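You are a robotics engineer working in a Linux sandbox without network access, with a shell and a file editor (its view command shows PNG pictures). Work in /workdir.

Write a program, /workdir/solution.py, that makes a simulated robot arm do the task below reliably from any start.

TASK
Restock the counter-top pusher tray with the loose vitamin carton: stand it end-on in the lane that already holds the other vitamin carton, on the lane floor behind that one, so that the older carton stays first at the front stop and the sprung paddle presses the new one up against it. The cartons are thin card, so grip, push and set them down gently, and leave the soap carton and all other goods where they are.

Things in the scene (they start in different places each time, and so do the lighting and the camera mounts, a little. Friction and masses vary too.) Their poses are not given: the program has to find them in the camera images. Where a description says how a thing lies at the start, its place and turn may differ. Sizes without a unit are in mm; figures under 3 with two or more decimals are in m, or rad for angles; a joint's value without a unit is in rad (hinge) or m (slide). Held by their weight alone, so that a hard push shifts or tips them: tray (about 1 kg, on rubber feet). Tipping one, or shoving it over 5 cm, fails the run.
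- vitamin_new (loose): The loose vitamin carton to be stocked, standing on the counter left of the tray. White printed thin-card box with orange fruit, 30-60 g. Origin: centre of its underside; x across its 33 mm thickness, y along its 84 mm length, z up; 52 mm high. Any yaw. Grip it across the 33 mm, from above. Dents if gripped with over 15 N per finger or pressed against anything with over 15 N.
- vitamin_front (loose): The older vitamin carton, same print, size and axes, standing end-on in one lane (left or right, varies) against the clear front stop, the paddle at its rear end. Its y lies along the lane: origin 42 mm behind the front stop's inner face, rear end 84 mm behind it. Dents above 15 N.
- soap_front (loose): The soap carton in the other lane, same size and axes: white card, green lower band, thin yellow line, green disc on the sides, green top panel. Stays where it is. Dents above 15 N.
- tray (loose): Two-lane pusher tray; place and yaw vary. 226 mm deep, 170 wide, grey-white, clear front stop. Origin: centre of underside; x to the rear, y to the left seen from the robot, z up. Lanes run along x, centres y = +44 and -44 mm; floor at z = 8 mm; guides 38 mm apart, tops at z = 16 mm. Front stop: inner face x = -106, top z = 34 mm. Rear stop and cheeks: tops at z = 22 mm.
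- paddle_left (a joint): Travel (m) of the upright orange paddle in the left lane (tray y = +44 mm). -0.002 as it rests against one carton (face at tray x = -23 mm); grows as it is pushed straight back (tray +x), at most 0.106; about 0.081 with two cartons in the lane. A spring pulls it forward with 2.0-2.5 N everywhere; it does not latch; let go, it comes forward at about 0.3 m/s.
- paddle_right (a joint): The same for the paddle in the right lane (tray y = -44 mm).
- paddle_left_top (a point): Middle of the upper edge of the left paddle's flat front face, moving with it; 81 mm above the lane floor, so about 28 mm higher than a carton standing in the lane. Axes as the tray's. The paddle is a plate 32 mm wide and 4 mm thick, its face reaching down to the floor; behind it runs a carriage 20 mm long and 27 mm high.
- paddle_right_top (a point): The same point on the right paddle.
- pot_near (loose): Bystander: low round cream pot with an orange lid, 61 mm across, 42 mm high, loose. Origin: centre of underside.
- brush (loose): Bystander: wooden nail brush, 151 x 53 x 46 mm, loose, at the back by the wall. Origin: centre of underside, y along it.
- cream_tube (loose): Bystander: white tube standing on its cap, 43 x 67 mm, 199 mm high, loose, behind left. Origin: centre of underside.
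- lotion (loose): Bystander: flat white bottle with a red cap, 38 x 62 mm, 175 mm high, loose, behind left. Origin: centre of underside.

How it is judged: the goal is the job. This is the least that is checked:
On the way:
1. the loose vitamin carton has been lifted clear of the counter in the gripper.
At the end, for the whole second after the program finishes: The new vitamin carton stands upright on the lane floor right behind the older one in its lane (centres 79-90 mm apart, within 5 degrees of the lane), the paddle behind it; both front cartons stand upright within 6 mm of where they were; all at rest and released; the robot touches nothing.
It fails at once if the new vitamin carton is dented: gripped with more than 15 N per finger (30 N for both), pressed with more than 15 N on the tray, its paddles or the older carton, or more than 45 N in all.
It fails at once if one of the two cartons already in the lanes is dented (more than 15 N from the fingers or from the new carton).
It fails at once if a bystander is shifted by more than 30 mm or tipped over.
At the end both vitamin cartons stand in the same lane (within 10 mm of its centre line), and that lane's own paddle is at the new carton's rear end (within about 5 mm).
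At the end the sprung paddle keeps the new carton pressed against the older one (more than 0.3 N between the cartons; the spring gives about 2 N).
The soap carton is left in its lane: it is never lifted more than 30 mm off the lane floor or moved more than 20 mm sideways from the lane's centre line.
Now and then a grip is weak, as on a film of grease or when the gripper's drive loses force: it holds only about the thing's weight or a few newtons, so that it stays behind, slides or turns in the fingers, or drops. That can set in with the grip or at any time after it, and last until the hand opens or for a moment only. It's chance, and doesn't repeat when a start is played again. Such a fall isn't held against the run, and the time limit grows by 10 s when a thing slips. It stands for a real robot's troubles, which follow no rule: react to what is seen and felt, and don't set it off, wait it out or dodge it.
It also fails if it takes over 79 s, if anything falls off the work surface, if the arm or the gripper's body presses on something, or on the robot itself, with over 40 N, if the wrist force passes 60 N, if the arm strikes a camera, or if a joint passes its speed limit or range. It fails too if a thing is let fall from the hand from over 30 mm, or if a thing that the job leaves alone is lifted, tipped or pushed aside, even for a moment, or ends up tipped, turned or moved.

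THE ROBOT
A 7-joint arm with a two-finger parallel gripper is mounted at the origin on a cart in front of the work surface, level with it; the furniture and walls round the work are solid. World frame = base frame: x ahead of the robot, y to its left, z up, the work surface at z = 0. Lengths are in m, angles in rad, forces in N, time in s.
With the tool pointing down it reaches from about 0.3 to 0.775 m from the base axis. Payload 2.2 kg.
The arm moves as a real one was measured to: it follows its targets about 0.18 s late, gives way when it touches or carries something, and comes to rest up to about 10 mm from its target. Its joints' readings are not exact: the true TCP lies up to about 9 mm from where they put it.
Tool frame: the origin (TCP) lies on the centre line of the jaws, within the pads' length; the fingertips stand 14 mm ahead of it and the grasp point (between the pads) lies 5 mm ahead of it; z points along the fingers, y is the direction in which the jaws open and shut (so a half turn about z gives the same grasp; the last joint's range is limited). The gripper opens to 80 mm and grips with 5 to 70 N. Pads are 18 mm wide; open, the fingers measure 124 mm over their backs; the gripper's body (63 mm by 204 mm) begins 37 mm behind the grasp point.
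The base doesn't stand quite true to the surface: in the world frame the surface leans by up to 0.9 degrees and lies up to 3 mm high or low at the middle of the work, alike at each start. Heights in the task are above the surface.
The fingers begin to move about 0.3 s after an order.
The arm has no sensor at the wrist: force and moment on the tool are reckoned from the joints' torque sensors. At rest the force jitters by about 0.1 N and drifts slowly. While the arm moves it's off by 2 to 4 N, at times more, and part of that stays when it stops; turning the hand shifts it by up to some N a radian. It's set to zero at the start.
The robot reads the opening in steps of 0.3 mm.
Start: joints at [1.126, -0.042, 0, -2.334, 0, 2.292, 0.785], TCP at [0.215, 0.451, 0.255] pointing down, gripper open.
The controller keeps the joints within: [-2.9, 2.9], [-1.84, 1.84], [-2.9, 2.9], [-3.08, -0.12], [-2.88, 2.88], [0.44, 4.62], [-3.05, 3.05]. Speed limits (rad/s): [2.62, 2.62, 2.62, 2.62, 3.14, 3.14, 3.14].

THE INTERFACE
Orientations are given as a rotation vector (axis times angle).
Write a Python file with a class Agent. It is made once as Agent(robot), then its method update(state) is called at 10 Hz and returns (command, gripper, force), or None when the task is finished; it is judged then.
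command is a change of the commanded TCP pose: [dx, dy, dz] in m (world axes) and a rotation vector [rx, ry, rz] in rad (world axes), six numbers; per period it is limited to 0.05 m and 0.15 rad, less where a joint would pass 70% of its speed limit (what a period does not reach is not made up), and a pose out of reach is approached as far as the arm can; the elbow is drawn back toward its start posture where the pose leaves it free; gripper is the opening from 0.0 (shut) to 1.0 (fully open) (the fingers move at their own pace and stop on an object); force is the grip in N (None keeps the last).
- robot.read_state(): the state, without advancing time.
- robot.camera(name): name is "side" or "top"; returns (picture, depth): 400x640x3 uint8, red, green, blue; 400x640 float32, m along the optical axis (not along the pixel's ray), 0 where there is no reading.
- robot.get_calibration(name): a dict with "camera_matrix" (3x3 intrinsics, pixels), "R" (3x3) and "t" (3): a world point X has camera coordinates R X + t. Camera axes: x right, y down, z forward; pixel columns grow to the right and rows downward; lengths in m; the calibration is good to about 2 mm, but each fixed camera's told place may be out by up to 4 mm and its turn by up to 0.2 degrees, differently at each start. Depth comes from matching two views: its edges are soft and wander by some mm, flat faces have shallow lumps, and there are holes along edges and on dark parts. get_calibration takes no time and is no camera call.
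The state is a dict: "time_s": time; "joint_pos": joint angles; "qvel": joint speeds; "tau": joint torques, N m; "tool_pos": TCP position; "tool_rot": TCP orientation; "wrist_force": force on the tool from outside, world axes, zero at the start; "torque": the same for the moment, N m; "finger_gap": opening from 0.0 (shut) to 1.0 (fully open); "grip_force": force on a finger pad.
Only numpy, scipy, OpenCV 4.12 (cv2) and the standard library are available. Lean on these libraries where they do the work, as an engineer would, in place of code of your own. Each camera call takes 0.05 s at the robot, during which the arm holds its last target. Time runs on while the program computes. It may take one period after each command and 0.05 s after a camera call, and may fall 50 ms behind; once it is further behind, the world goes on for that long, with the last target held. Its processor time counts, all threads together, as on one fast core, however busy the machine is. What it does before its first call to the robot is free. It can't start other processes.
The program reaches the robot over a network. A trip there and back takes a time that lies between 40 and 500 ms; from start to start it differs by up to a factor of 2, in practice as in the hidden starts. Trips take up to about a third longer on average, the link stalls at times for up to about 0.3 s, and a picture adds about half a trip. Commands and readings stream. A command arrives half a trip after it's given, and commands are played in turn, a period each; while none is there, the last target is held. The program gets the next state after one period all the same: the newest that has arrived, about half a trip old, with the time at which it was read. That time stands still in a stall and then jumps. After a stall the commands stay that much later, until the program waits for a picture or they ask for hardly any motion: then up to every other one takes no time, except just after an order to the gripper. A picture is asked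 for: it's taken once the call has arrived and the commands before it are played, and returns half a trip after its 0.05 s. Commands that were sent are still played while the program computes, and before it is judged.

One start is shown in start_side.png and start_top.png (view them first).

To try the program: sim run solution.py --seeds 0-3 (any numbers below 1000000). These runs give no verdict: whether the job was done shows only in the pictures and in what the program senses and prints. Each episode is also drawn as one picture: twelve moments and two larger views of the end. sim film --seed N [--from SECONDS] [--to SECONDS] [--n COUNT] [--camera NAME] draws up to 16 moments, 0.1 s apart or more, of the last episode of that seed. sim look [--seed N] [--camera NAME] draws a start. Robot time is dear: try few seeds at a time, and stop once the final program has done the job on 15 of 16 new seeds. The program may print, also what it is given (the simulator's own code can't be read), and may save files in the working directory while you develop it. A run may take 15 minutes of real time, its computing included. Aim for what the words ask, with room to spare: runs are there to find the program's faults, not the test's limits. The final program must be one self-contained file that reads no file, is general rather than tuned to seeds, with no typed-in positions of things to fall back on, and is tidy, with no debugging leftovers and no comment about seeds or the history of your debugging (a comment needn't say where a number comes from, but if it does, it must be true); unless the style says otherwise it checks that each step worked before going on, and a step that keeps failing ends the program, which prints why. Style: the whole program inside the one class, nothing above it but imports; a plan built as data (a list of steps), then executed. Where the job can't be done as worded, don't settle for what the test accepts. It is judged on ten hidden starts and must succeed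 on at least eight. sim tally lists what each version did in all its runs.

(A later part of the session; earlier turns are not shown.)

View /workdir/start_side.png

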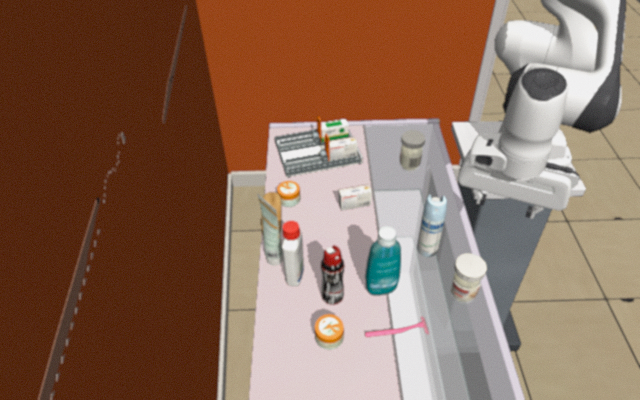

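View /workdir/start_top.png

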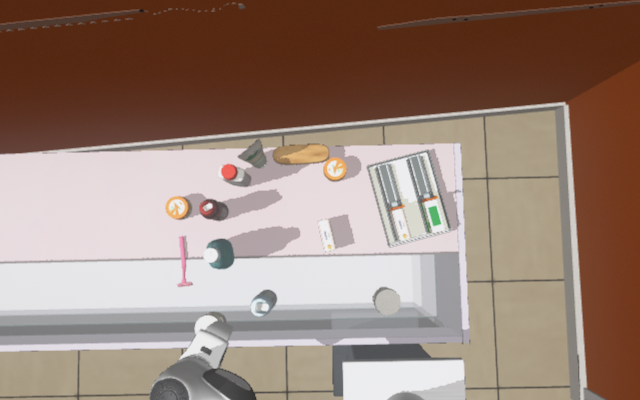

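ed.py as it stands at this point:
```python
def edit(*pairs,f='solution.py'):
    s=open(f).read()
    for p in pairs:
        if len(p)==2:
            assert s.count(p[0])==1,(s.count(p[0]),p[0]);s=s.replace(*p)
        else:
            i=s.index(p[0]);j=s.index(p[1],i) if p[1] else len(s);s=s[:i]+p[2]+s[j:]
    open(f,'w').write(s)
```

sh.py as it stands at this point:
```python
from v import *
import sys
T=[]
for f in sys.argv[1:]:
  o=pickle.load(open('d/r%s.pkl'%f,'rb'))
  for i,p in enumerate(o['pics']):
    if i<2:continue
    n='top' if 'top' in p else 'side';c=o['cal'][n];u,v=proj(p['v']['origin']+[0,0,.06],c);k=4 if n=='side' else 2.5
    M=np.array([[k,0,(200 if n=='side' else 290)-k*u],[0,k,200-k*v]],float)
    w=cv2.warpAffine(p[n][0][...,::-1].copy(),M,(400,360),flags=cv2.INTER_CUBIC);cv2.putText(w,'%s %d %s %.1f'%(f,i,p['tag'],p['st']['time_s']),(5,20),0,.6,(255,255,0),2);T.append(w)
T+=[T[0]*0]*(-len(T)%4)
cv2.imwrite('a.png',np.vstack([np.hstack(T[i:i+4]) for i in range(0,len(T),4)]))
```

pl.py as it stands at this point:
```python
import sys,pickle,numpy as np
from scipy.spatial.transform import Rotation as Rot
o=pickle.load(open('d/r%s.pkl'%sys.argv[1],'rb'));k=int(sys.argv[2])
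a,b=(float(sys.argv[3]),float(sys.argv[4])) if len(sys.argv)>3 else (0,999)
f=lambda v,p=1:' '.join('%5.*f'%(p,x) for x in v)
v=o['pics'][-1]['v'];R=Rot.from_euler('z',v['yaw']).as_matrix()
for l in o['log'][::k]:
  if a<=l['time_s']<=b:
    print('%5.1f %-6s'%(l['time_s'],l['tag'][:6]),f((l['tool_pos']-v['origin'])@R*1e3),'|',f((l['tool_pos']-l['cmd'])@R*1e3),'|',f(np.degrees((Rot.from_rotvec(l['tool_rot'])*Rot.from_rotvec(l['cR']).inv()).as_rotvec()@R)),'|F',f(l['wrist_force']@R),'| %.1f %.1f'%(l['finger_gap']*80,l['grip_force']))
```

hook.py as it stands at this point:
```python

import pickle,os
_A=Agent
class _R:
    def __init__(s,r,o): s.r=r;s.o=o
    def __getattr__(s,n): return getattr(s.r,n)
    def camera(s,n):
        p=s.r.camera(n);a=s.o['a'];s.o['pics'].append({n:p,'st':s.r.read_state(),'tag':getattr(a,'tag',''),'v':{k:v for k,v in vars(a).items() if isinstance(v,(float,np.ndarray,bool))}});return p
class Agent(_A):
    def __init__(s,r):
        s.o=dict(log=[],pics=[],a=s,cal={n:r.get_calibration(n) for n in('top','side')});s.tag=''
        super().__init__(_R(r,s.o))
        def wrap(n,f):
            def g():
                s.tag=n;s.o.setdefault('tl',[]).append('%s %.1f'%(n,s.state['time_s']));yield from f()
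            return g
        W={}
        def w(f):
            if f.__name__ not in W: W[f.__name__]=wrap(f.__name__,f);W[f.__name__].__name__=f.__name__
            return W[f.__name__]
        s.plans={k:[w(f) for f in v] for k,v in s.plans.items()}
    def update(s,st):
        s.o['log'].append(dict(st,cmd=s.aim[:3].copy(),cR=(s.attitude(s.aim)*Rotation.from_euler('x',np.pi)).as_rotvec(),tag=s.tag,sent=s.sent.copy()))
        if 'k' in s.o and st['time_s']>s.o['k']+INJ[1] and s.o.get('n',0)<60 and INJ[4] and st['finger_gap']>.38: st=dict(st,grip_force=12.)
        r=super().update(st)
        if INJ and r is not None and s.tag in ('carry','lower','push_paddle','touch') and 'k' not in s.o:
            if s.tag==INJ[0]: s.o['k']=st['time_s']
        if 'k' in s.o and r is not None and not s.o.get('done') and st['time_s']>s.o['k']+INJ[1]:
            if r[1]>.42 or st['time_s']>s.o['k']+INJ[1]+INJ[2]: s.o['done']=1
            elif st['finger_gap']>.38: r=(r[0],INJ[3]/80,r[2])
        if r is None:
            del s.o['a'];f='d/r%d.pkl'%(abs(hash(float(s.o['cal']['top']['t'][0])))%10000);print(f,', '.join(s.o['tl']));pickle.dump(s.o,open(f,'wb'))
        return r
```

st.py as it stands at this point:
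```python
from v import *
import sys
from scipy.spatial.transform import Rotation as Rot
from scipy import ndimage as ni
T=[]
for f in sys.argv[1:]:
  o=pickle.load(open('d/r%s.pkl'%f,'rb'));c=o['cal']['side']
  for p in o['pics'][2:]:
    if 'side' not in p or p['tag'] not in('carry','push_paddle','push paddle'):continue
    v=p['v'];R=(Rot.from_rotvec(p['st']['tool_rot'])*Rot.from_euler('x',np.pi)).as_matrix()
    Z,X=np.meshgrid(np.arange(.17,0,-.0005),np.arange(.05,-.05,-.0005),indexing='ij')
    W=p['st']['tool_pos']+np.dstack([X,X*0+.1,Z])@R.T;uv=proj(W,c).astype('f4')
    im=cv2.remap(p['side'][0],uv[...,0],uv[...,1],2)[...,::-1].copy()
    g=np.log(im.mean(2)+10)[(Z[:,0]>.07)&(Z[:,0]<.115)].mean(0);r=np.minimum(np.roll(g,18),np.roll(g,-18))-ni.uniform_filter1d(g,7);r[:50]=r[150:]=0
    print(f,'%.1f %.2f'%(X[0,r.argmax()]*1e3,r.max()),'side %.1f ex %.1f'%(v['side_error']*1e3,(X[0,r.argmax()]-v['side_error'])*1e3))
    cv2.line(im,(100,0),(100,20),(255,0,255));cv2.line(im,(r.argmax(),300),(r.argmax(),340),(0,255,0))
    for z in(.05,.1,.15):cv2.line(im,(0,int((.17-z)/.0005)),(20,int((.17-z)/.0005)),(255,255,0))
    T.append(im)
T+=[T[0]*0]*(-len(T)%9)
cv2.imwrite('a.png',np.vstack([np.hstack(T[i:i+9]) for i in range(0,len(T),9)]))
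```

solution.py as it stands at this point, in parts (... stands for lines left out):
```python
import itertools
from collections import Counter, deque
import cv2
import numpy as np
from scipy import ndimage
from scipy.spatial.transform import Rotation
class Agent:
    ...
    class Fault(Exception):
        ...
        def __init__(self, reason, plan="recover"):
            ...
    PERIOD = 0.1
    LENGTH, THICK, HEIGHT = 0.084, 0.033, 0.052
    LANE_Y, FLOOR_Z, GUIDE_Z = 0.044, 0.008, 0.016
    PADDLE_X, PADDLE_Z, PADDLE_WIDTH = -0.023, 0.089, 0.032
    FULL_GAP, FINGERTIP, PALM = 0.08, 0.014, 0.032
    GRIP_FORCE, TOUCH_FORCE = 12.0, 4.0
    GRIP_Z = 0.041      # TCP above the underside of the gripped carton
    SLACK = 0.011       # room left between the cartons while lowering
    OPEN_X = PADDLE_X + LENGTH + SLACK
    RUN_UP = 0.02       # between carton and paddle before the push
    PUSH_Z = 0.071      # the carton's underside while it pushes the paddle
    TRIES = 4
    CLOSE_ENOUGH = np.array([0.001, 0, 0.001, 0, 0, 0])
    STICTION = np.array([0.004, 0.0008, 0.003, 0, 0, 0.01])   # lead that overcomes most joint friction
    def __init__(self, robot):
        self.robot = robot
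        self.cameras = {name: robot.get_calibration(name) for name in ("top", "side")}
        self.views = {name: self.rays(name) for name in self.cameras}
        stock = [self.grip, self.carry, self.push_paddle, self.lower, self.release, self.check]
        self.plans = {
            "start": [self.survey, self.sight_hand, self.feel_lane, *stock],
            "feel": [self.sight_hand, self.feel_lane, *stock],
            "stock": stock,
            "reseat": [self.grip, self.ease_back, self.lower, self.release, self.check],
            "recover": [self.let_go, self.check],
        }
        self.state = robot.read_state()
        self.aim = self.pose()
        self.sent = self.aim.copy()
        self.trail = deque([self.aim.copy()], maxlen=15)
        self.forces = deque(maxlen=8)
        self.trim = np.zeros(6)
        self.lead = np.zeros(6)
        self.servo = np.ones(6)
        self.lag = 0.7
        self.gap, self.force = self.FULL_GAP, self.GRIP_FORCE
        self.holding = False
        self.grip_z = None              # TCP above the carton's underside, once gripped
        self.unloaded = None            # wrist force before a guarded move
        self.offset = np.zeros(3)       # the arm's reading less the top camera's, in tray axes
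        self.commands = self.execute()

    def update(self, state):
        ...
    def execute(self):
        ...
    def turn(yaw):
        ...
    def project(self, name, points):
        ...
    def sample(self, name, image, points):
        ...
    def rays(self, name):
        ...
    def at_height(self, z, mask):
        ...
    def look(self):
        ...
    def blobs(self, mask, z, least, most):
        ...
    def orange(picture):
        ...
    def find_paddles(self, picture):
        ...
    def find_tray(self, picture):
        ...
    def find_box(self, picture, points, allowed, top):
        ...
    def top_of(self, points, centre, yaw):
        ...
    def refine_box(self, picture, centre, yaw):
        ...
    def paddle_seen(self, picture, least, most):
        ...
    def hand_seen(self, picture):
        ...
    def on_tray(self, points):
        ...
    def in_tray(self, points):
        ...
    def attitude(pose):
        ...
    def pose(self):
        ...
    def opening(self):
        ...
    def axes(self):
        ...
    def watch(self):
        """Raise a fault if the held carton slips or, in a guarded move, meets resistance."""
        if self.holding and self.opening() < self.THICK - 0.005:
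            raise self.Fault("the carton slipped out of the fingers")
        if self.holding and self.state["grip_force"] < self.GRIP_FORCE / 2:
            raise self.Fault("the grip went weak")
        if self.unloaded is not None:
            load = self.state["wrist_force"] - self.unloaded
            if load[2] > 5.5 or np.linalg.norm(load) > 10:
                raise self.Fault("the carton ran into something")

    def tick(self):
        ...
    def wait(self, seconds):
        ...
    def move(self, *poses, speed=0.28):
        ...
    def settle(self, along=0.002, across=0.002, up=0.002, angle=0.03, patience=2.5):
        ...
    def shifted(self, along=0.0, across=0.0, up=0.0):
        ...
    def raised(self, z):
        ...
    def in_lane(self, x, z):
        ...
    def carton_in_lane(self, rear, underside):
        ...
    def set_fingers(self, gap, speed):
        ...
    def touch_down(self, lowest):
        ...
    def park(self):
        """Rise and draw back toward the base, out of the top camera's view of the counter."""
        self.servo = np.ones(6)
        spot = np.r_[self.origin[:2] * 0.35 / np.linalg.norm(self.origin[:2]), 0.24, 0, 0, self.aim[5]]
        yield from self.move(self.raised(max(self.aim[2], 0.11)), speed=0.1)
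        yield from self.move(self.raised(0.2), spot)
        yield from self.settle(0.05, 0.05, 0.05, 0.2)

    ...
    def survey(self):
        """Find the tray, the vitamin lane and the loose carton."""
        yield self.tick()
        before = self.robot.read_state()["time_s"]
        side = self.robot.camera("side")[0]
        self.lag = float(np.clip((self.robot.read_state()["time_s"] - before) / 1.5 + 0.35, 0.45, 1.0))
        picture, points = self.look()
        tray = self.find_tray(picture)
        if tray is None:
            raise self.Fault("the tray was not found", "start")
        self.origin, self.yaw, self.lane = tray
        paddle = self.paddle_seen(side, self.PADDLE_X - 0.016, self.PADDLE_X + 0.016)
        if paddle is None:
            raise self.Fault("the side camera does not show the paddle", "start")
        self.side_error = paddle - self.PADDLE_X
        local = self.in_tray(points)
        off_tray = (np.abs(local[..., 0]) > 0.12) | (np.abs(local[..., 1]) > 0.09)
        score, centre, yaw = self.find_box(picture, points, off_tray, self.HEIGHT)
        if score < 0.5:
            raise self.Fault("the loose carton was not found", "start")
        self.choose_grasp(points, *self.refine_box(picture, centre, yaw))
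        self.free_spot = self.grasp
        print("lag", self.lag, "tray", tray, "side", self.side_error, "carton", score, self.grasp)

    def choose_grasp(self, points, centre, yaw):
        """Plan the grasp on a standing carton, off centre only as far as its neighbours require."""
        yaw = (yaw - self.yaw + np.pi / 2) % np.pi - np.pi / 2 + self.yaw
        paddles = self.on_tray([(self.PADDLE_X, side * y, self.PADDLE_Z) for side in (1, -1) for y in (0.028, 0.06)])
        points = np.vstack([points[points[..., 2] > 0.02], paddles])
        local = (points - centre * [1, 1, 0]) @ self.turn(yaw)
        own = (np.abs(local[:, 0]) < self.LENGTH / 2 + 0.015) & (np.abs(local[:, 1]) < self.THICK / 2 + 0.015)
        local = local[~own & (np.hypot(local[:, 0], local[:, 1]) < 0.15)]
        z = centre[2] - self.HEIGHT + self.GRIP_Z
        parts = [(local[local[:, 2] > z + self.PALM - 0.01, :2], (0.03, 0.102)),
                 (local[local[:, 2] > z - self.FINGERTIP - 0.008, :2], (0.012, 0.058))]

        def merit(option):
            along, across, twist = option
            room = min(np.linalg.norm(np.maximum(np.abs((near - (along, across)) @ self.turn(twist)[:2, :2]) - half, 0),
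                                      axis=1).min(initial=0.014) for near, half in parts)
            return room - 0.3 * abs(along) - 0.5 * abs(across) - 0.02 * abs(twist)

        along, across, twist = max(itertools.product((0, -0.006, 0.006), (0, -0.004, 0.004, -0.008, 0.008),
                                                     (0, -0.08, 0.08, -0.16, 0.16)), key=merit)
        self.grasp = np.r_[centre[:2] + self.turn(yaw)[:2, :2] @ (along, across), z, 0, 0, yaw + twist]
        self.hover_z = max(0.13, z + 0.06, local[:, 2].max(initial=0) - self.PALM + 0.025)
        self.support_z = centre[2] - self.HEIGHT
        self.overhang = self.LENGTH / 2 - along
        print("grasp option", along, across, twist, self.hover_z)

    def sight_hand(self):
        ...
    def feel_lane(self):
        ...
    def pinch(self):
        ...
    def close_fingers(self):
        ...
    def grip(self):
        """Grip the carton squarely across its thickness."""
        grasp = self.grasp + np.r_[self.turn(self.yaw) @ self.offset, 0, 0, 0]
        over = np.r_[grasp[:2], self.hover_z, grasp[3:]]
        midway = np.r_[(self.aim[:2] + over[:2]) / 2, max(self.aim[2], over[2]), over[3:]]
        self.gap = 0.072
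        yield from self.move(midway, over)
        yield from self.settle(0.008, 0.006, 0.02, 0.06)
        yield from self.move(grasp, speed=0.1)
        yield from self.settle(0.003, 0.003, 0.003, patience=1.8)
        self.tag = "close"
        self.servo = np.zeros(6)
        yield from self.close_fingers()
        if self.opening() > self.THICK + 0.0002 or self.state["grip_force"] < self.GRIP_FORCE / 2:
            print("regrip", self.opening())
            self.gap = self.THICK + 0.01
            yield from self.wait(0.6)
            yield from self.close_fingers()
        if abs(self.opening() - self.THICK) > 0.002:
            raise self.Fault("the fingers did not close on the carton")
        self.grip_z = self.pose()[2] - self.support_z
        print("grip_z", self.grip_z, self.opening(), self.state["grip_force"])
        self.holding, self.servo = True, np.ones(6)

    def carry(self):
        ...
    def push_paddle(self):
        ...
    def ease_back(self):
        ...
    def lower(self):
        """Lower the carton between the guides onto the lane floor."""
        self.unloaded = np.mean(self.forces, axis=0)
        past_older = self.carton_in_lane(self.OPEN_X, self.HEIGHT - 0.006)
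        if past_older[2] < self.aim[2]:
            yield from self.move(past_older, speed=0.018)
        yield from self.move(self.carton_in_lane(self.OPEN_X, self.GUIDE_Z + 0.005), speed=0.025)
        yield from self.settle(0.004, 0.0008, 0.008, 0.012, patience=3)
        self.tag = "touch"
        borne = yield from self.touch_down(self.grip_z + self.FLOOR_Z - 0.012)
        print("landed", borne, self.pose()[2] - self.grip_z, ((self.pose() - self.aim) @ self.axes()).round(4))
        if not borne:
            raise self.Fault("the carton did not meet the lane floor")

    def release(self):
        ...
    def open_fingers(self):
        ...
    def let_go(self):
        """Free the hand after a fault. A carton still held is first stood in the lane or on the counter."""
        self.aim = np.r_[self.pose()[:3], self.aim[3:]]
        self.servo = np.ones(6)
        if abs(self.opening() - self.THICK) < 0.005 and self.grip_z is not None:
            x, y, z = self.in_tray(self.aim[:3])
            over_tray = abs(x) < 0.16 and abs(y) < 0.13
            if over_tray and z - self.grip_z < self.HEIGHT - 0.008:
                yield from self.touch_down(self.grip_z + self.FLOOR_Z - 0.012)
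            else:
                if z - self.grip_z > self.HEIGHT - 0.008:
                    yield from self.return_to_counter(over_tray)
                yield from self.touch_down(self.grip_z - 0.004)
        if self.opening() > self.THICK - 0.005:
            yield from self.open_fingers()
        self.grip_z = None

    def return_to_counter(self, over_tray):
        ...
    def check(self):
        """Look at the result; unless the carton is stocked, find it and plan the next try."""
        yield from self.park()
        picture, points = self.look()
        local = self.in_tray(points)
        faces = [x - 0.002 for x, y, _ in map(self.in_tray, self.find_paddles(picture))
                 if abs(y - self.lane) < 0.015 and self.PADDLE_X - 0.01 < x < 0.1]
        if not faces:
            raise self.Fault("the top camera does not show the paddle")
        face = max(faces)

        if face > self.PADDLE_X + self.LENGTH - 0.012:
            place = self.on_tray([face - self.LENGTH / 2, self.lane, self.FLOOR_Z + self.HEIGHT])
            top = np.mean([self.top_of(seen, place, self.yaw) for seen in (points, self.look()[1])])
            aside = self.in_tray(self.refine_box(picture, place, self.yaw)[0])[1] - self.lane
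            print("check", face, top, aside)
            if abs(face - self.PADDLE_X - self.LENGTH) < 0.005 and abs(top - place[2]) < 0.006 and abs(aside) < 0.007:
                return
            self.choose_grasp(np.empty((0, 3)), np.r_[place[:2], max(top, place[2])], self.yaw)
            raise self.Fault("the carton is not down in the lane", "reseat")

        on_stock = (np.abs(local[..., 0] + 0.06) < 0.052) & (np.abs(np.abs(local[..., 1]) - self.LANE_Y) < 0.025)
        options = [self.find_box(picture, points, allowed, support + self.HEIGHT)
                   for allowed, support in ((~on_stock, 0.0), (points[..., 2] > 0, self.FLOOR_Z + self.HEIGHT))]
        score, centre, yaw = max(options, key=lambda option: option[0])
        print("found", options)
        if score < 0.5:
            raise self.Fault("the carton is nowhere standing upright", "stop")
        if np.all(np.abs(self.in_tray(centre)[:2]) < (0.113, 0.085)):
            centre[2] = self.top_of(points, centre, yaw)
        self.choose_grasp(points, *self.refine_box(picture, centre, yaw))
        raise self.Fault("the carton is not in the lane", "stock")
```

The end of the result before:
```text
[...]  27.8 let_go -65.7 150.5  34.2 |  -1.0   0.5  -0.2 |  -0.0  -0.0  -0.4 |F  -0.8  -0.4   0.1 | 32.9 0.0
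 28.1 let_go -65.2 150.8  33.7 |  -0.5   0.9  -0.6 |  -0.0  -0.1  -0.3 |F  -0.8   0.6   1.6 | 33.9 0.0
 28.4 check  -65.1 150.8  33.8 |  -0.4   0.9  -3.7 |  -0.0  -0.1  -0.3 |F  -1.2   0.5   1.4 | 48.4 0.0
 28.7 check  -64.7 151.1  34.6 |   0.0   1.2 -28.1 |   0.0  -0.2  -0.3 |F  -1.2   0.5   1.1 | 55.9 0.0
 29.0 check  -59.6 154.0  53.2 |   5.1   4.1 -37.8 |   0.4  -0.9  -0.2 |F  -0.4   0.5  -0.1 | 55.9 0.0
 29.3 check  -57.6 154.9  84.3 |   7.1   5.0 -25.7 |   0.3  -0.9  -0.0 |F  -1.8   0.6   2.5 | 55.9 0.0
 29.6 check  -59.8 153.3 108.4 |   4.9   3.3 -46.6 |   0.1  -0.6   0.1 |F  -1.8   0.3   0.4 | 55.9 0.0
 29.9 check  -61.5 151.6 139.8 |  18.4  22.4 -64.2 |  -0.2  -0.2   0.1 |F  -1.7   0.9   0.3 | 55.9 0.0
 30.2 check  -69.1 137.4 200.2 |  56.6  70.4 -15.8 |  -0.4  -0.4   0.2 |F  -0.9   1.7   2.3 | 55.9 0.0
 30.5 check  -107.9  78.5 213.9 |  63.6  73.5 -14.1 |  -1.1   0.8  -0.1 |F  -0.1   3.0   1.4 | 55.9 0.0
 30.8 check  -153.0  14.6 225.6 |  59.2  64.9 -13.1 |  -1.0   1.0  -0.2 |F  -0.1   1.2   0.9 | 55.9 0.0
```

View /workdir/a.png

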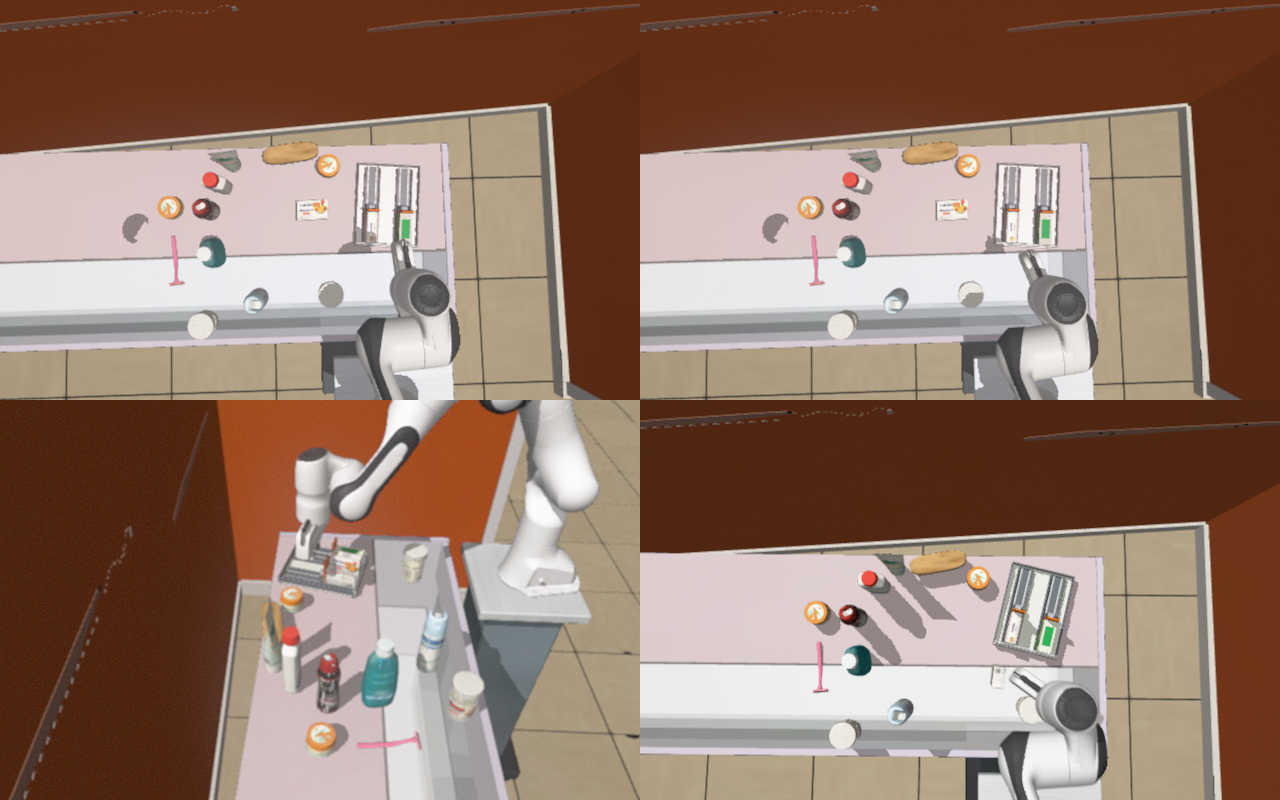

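```bash
cd /workdir; python3 - <<'E'
from ed import edit
edit(
("        self.free_spot = self.grasp\n","        self.free_spot = self.grasp\n        self.scene = np.where(np.linalg.norm(points[..., :2] - centre[:2], axis=2) < 0.06, 0, points[..., 2])\n"),
("        options = [self.find_box(","        score, centre, yaw = max(options",'''        changed = points[..., 2] > self.scene + 0.02
        options = [self.find_box(picture, points, allowed & changed, support + self.HEIGHT)
                   for allowed, support in ((~on_stock, 0.0), (on_stock, self.FLOOR_Z + self.HEIGHT))]
'''),
("np.abs(local[..., 0] + 0.06) < 0.052","np.abs(local[..., 0] + 0.07) < 0.065"),
("        self.hover_z = max(0.13, z + 0.06, local[:, 2].max(initial=0) - self.PALM + 0.025)","        self.hover_z = np.clip(local[:, 2].max(initial=0) - self.PALM + 0.025, max(0.13, z + 0.06), 0.21)"),
("0.24, 0, 0, self.aim[5]]","0.24, 0, 0, self.yaw]"),
("self.move(self.raised(0.2), spot)","self.move(self.raised(0.21), spot)"),
('                raise self.Fault("the carton ran into something")','                self.aim = np.r_[self.pose()[:3], self.aim[3:]]\n                raise self.Fault("something is in the way")'),
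("        self.aim = np.r_[self.pose()[:3], self.aim[3:]]\n        self.servo = np.ones(6)\n","        self.servo = np.ones(6)\n"),
("        yield from self.move(grasp, speed=0.1)\n","        yield from self.move(self.raised(grasp[2] + 0.03), speed=0.12)\n        self.unloaded = np.mean(self.forces, axis=0)\n        yield from self.move(grasp, speed=0.045)\n"),
("        self.tag = \"close\"\n        self.servo = np.zeros(6)\n","        self.servo, self.unloaded = np.zeros(6), None\n"),
("        self.tag = \"touch\"\n",""),
)
edit(("        if 'k' in s.o and st['time_s']>s.o['k']+INJ[1] and s.o.get","        if r is None:",'''        act=INJ and s.tag==INJ[0] and not s.o.get('done')
        if act: s.o.setdefault('k',st['time_s'])
        dt=st['time_s']-s.o.get('k',1e9)
        on=INJ and INJ[1]<=dt<INJ[1]+INJ[2]
        if on and INJ[3]=='weak': st=dict(st,grip_force=2.)
        if on and INJ[3]=='side' and not s.o.get('done'): s.offset[1]+=.006;s.o['done']=1
        if INJ and INJ[3]=='side' and s.tag=='check' and s.o['done']==1: s.offset[1]-=.006;s.o['done']=2
        num=INJ and not isinstance(INJ[3],str)
        if num and INJ[1]<=dt<INJ[1]+INJ[2]+1 and st['finger_gap']>.36: st=dict(st,grip_force=12.)
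        r=super().update(st)
        if on and num and r is not None: r=(r[0],INJ[3]/80,r[2])
'''),f='hook.py')
E
cat > g2 <<'E'
(cat solution.py; echo "INJ=$2"; cat hook.py) > dev$1.py; sim run dev$1.py --seeds $1 | grep -v -e printed -e '^    lag' -e 'grasp option'
E
sh g2 10 "('carry',0,0.9,33.2)" ; sh g2 11 "('push_paddle',0.0,1.3,32.9)"; sh g2 12 "('push_paddle',1.8,0.3,'weak')"; sh g2 13 "('lower',0,0.3,'side')"; sh g2 14 "('lower',1.2,1.5,32.9)"
```

```text
seed 10: ran (47.57 s, 1.07 s of it while the program computed)
  peaks (forces smoothed over 0.04 s; joint_speed as a share of its limit): {'wrist_N': 5.2, 'joint_speed': 0.39}
    pinch 0.03157863354037267 [0.0035 0.     0.    ] -0.005949662021846346
    grip_z 0.0424371473779559 0.032894409937888204 11.928513497114182
    17.2 s, carry: the carton slipped out of the fingers
    found [(np.float32(0.71583384), array([0.5  , 0.202, 0.052]), np.float64(-1.5707963267948966)), (np.float32(3.1086244e-16), array([ 0.332, -0.23 ,  0.112]), np.float64(1.4660765716752369))]
    19.4 s, check: the carton is not in the lane
    grip_z 0.03914467527974536 0.032894409937888204 11.938565075397491
    overhang 0.029771279581686582 0.042
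    landed True 0.006660638133126992 [-0.0002 -0.0003  0.002  -0.0026 -0.002   0.0015]
    check 0.05885855542886276 0.057642683042108595 0.003617587078309753
    The carton is stocked.
    d/r4640.pkl survey 0.0, sight_hand 0.0, feel_lane 4.0, grip 9.1, carry 15.4, let_go 17.2, check 17.2, grip 19.4, carry 26.2, push_paddle 31.0, lower 36.3, release 41.2, check 43.1
seed 10 drawn, picture: /workdir/pics/film_43_10.png
1 run
seed 11: ran (57.93 s, 0.83 s of it while the program computed)
  peaks (forces smoothed over 0.04 s; joint_speed as a share of its limit): {'wrist_N': 6.35, 'joint_speed': 0.37}
    pinch 0.03157863354037267 [0.014 0.    0.   ] -0.0010708533464087872
    grip_z 0.041562121610744775 0.032894409937888204 11.907316446304321
    overhang -0.005247611336272783 0.042
    20.6 s, push_paddle: the carton has shifted in the fingers
    found [(np.float32(0.73227215), array([0.496, 0.206, 0.052]), np.float64(-0.6283185307179586)), (np.float32(3.9968028e-16), array([ 0.324, -0.32 ,  0.112]), np.float64(-0.6283185307179586))]
    30.8 s, check: the carton is not in the lane
    grip_z 0.04258099040141461 0.032894409937888204 11.920778453350067
    overhang 0.037218796907567575 0.042
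    landed True 0.006256189188113305 [-0.0007  0.      0.002   0.0005 -0.0002 -0.0003]
    check 0.059108507271329325 0.06010166957869323 0.0022205039001719287
    The carton is stocked.
    d/r2816.pkl survey 0.0, sight_hand 0.0, feel_lane 3.8, grip 8.9, carry 13.5, push_paddle 17.2, let_go 20.6, check 28.3, grip 30.8, carry 37.3, push_paddle 41.1, lower 46.0, release 51.1, check 53.1
seed 11 drawn, picture: /workdir/pics/film_44_11.png
1 run
seed 12: ran (61.86 s, 0.75 s of it while the program computed)
  peaks (forces smoothed over 0.04 s; joint_speed as a share of its limit): {'wrist_N': 6.17, 'joint_speed': 0.35}
    pinch 0.03157863354037267 [0.006 0.    0.   ] -0.005669034879794602
    grip_z 0.04228515176301104 0.032894409937888204 11.857626289129257
    21.2 s, push_paddle: the grip went weak
    found [(np.float32(0.839927), array([0.48 , 0.212, 0.052]), np.float64(0.5235987755982988)), (np.float32(3.5527137e-16), array([ 0.324, -0.274,  0.112]), np.float64(-0.7330382858376184))]
    32.9 s, check: the carton is not in the lane
    grip_z 0.04359423204596978 0.03256546583850932 11.99122041463852
    overhang 0.03832052001621164 0.042
    landed True 0.006549702847881547 [-0.0006 -0.0002  0.002  -0.0004 -0.0005  0.0015]
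    check 0.05921625327829225 0.05793563892253907 0.0017263529778071066
    The carton is stocked.
    d/r4624.pkl survey 0.0, sight_hand 0.0, feel_lane 4.1, grip 9.3, carry 15.1, push_paddle 19.3, let_go 21.2, check 30.3, grip 32.9, carry 40.3, push_paddle 44.5, lower 49.9, release 55.1, check 57.1
seed 12 drawn, picture: /workdir/pics/film_45_12.png
1 run
seed 13: ran (53.17 s, 0.44 s of it while the program computed)
  peaks (forces smoothed over 0.04 s; joint_speed as a share of its limit): {'wrist_N': 5.24, 'joint_speed': 0.37}
    pinch 0.027960248447204968 [-0.0235  0.      0.    ] 0.005556217222815178
    pinch 0.027960248447204968 [-0.0235  0.      0.    ] 0.0002966368081871937
    pinch 0.027960248447204968 [-0.0235  0.      0.    ] 0.0015063464416954914
    19.8 s, feel_lane: the fingers did not close on the paddle
    pinch 0.03157863354037267 [0.0005 0.     0.    ] -0.004337921645029247
    grip_z 0.041920229436519615 0.032894409937888204 11.904313266277313
    overhang 0.03547639196869614 0.042
    landed True 0.013685889837327866 [-0.0009 -0.0002  0.002  -0.0014 -0.0003  0.0003]
    check 0.059857502011403156 0.06473589344673339 0.0052518140976102815
    The carton is stocked.
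    d/r2800.pkl survey 0.0, sight_hand 0.0, feel_lane 3.9, sight_hand 19.8, feel_lane 20.6, grip 26.9, carry 32.1, push_paddle 36.8, lower 42.1, release 46.6, check 48.5
seed 13 drawn, picture: /workdir/pics/film_46_13.png
1 run
seed 14: ran (36.73 s, 0.41 s of it while the program computed)
  peaks (forces smoothed over 0.04 s; joint_speed as a share of its limit): {'wrist_N': 5.93, 'joint_speed': 0.42}
    pinch 0.03157863354037267 [0.0055 0.     0.    ] -0.010467026268106062
    grip_z 0.041219930484408085 0.032894409937888204 11.873299330472946
    overhang 0.033957703636822975 0.042
    landed True 0.0059468515963463295 [ 0.0027 -0.      0.002  -0.0019 -0.0057  0.0008]
    check 0.05839568106210205 0.061543251852460165 -0.00428499076891297
    The carton is stocked.
    d/r64.pkl survey 0.0, sight_hand 0.0, feel_lane 4.1, grip 9.2, carry 14.9, push_paddle 19.9, lower 24.9, release 30.1, check 32.0
seed 14 drawn, picture: /workdir/pics/film_47_14.png
1 run
```

```bash
cd /workdir; python3 sh.py 2800 64; cp a.png b.png; sed -i "s/not in('carry','push_paddle','push paddle')/not in('sight_hand',)/" st.py; python3 st.py 2800 64 4624 2816 4640; python3 -c "
import cv2,numpy as np
a,b=cv2.imread('a.png')[:,:1600],cv2.imread('b.png');cv2.imwrite('a.png',np.vstack([a,b]))"; python3 pl.py 2800 3 42 49
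```

View /workdir/a.png

```text
2800 21.5 0.46 side -3.0 ex 24.5
2800 -3.5 0.42 side -3.0 ex -0.5
64 2.5 0.38 side 8.0 ex -5.5
4624 -1.5 0.44 side 4.0 ex -5.5
2816 1.0 0.30 side 15.0 ex -14.0
4640 -1.5 0.40 side 2.0 ex -3.5
 42.2 lower   35.1  39.5 111.6 |  -1.9  -0.1  -0.8 |   0.2   0.0  -0.0 |F   1.7   4.0   0.5 | 32.9 11.9
 42.5 lower   36.9  39.5 111.4 |  -0.1  -0.2   3.8 |   0.2   0.0   0.0 |F   1.1   2.8   0.5 | 32.9 11.9
 42.8 lower   36.7  39.4 108.8 |  -0.3  -0.3   6.6 |   0.1   0.2   0.1 |F   0.9   3.2   0.7 | 32.9 11.9
 43.1 lower   35.9  39.4 103.5 |  -1.1  -0.3   6.6 |   0.1   0.6   0.1 |F   1.3   1.7   0.4 | 32.9 11.9
 43.4 lower   35.6  39.3  98.5 |  -1.4  -0.3   7.1 |   0.1   0.8   0.1 |F   0.5   1.7   0.0 | 32.9 11.9
 43.7 lower   35.8  39.4  93.2 |  -1.2  -0.3   5.2 |   0.1   0.6   0.0 |F   0.6   2.3   0.0 | 32.9 11.9
 44.0 lower   36.4  39.5  88.8 |  -0.6  -1.3   5.4 |   0.0   0.4   0.0 |F   0.8   1.8  -0.1 | 32.9 11.9
 44.3 lower   36.9  40.2  85.8 |  -0.1  -2.2   9.3 |  -0.0   0.2  -0.0 |F  -0.1   1.0   0.9 | 32.9 11.9
 44.6 lower   36.8  42.0  78.7 |  -0.2  -2.1   8.9 |  -0.0   0.0  -0.0 |F   0.2   0.4   0.7 | 32.9 11.9
 44.9 lower   36.4  43.6  71.8 |  -0.6  -1.9   8.1 |  -0.1  -0.0  -0.0 |F   0.4   2.4   0.6 | 32.9 11.9
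 45.2 lower   35.9  45.1  65.5 |  -1.2  -0.6   2.6 |  -0.1   0.0  -0.0 |F   0.6   1.0   2.0 | 32.9 11.9
 45.5 lower   35.9  45.4  63.7 |  -1.1  -0.2   4.0 |  -0.1   0.0   0.0 |F   1.0   1.2   1.0 | 32.9 11.9
 45.8 lower   35.9  45.5  61.8 |  -1.1  -0.2   5.5 |  -0.1   0.0   0.0 |F   1.8   0.9   0.5 | 32.9 11.9
 46.1 lower   35.9  45.5  58.1 |  -1.1  -0.2   5.1 |  -0.1   0.0   0.0 |F   2.2   1.5   1.1 | 32.9 11.9
 46.4 lower   36.1  45.5  55.6 |  -0.9  -0.2   5.9 |  -0.1  -0.0   0.0 |F   1.7   1.6   2.5 | 32.9 11.9
 46.7 releas  36.3  45.5  55.6 |   0.8  -0.2  -1.0 |  -0.1  -0.1   0.0 |F   1.6   1.4   4.7 | 32.9 11.9
 47.0 releas  36.5  45.5  55.7 |   5.5  -0.2  -0.9 |  -0.1  -0.1   0.0 |F   2.7   1.3   0.8 | 32.9 11.9
 47.3 releas  36.3  45.5  55.7 |   9.8  -0.2  -0.9 |  -0.1  -0.1   0.0 |F   2.7   1.2   1.0 | 32.9 11.9
 47.6 releas  33.2  45.6  55.7 |   9.6  -0.1  -0.9 |  -0.1  -0.1   0.0 |F   2.1   0.9   0.4 | 32.9 11.9
 47.9 releas  29.2  45.7  55.7 |   5.7   0.0  -0.9 |  -0.1   0.0   0.0 |F   0.6  -0.1   1.3 | 32.9 11.9
 48.2 releas  28.4  45.7  55.7 |   4.9   0.1  -1.0 |  -0.1   0.0   0.0 |F   0.9  -1.0   1.8 | 32.9 11.9
 48.5 releas  30.2  45.7  57.2 |   6.7  -0.0   0.6 |  -0.1  -0.4   0.0 |F   2.8  -0.2   1.3 | 43.4 0.0
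 48.8 check   30.5  45.6  57.7 |   7.0  -0.0 -16.7 |  -0.1  -0.5   0.0 |F   3.1  -0.5   0.6 | 55.6 0.0
```

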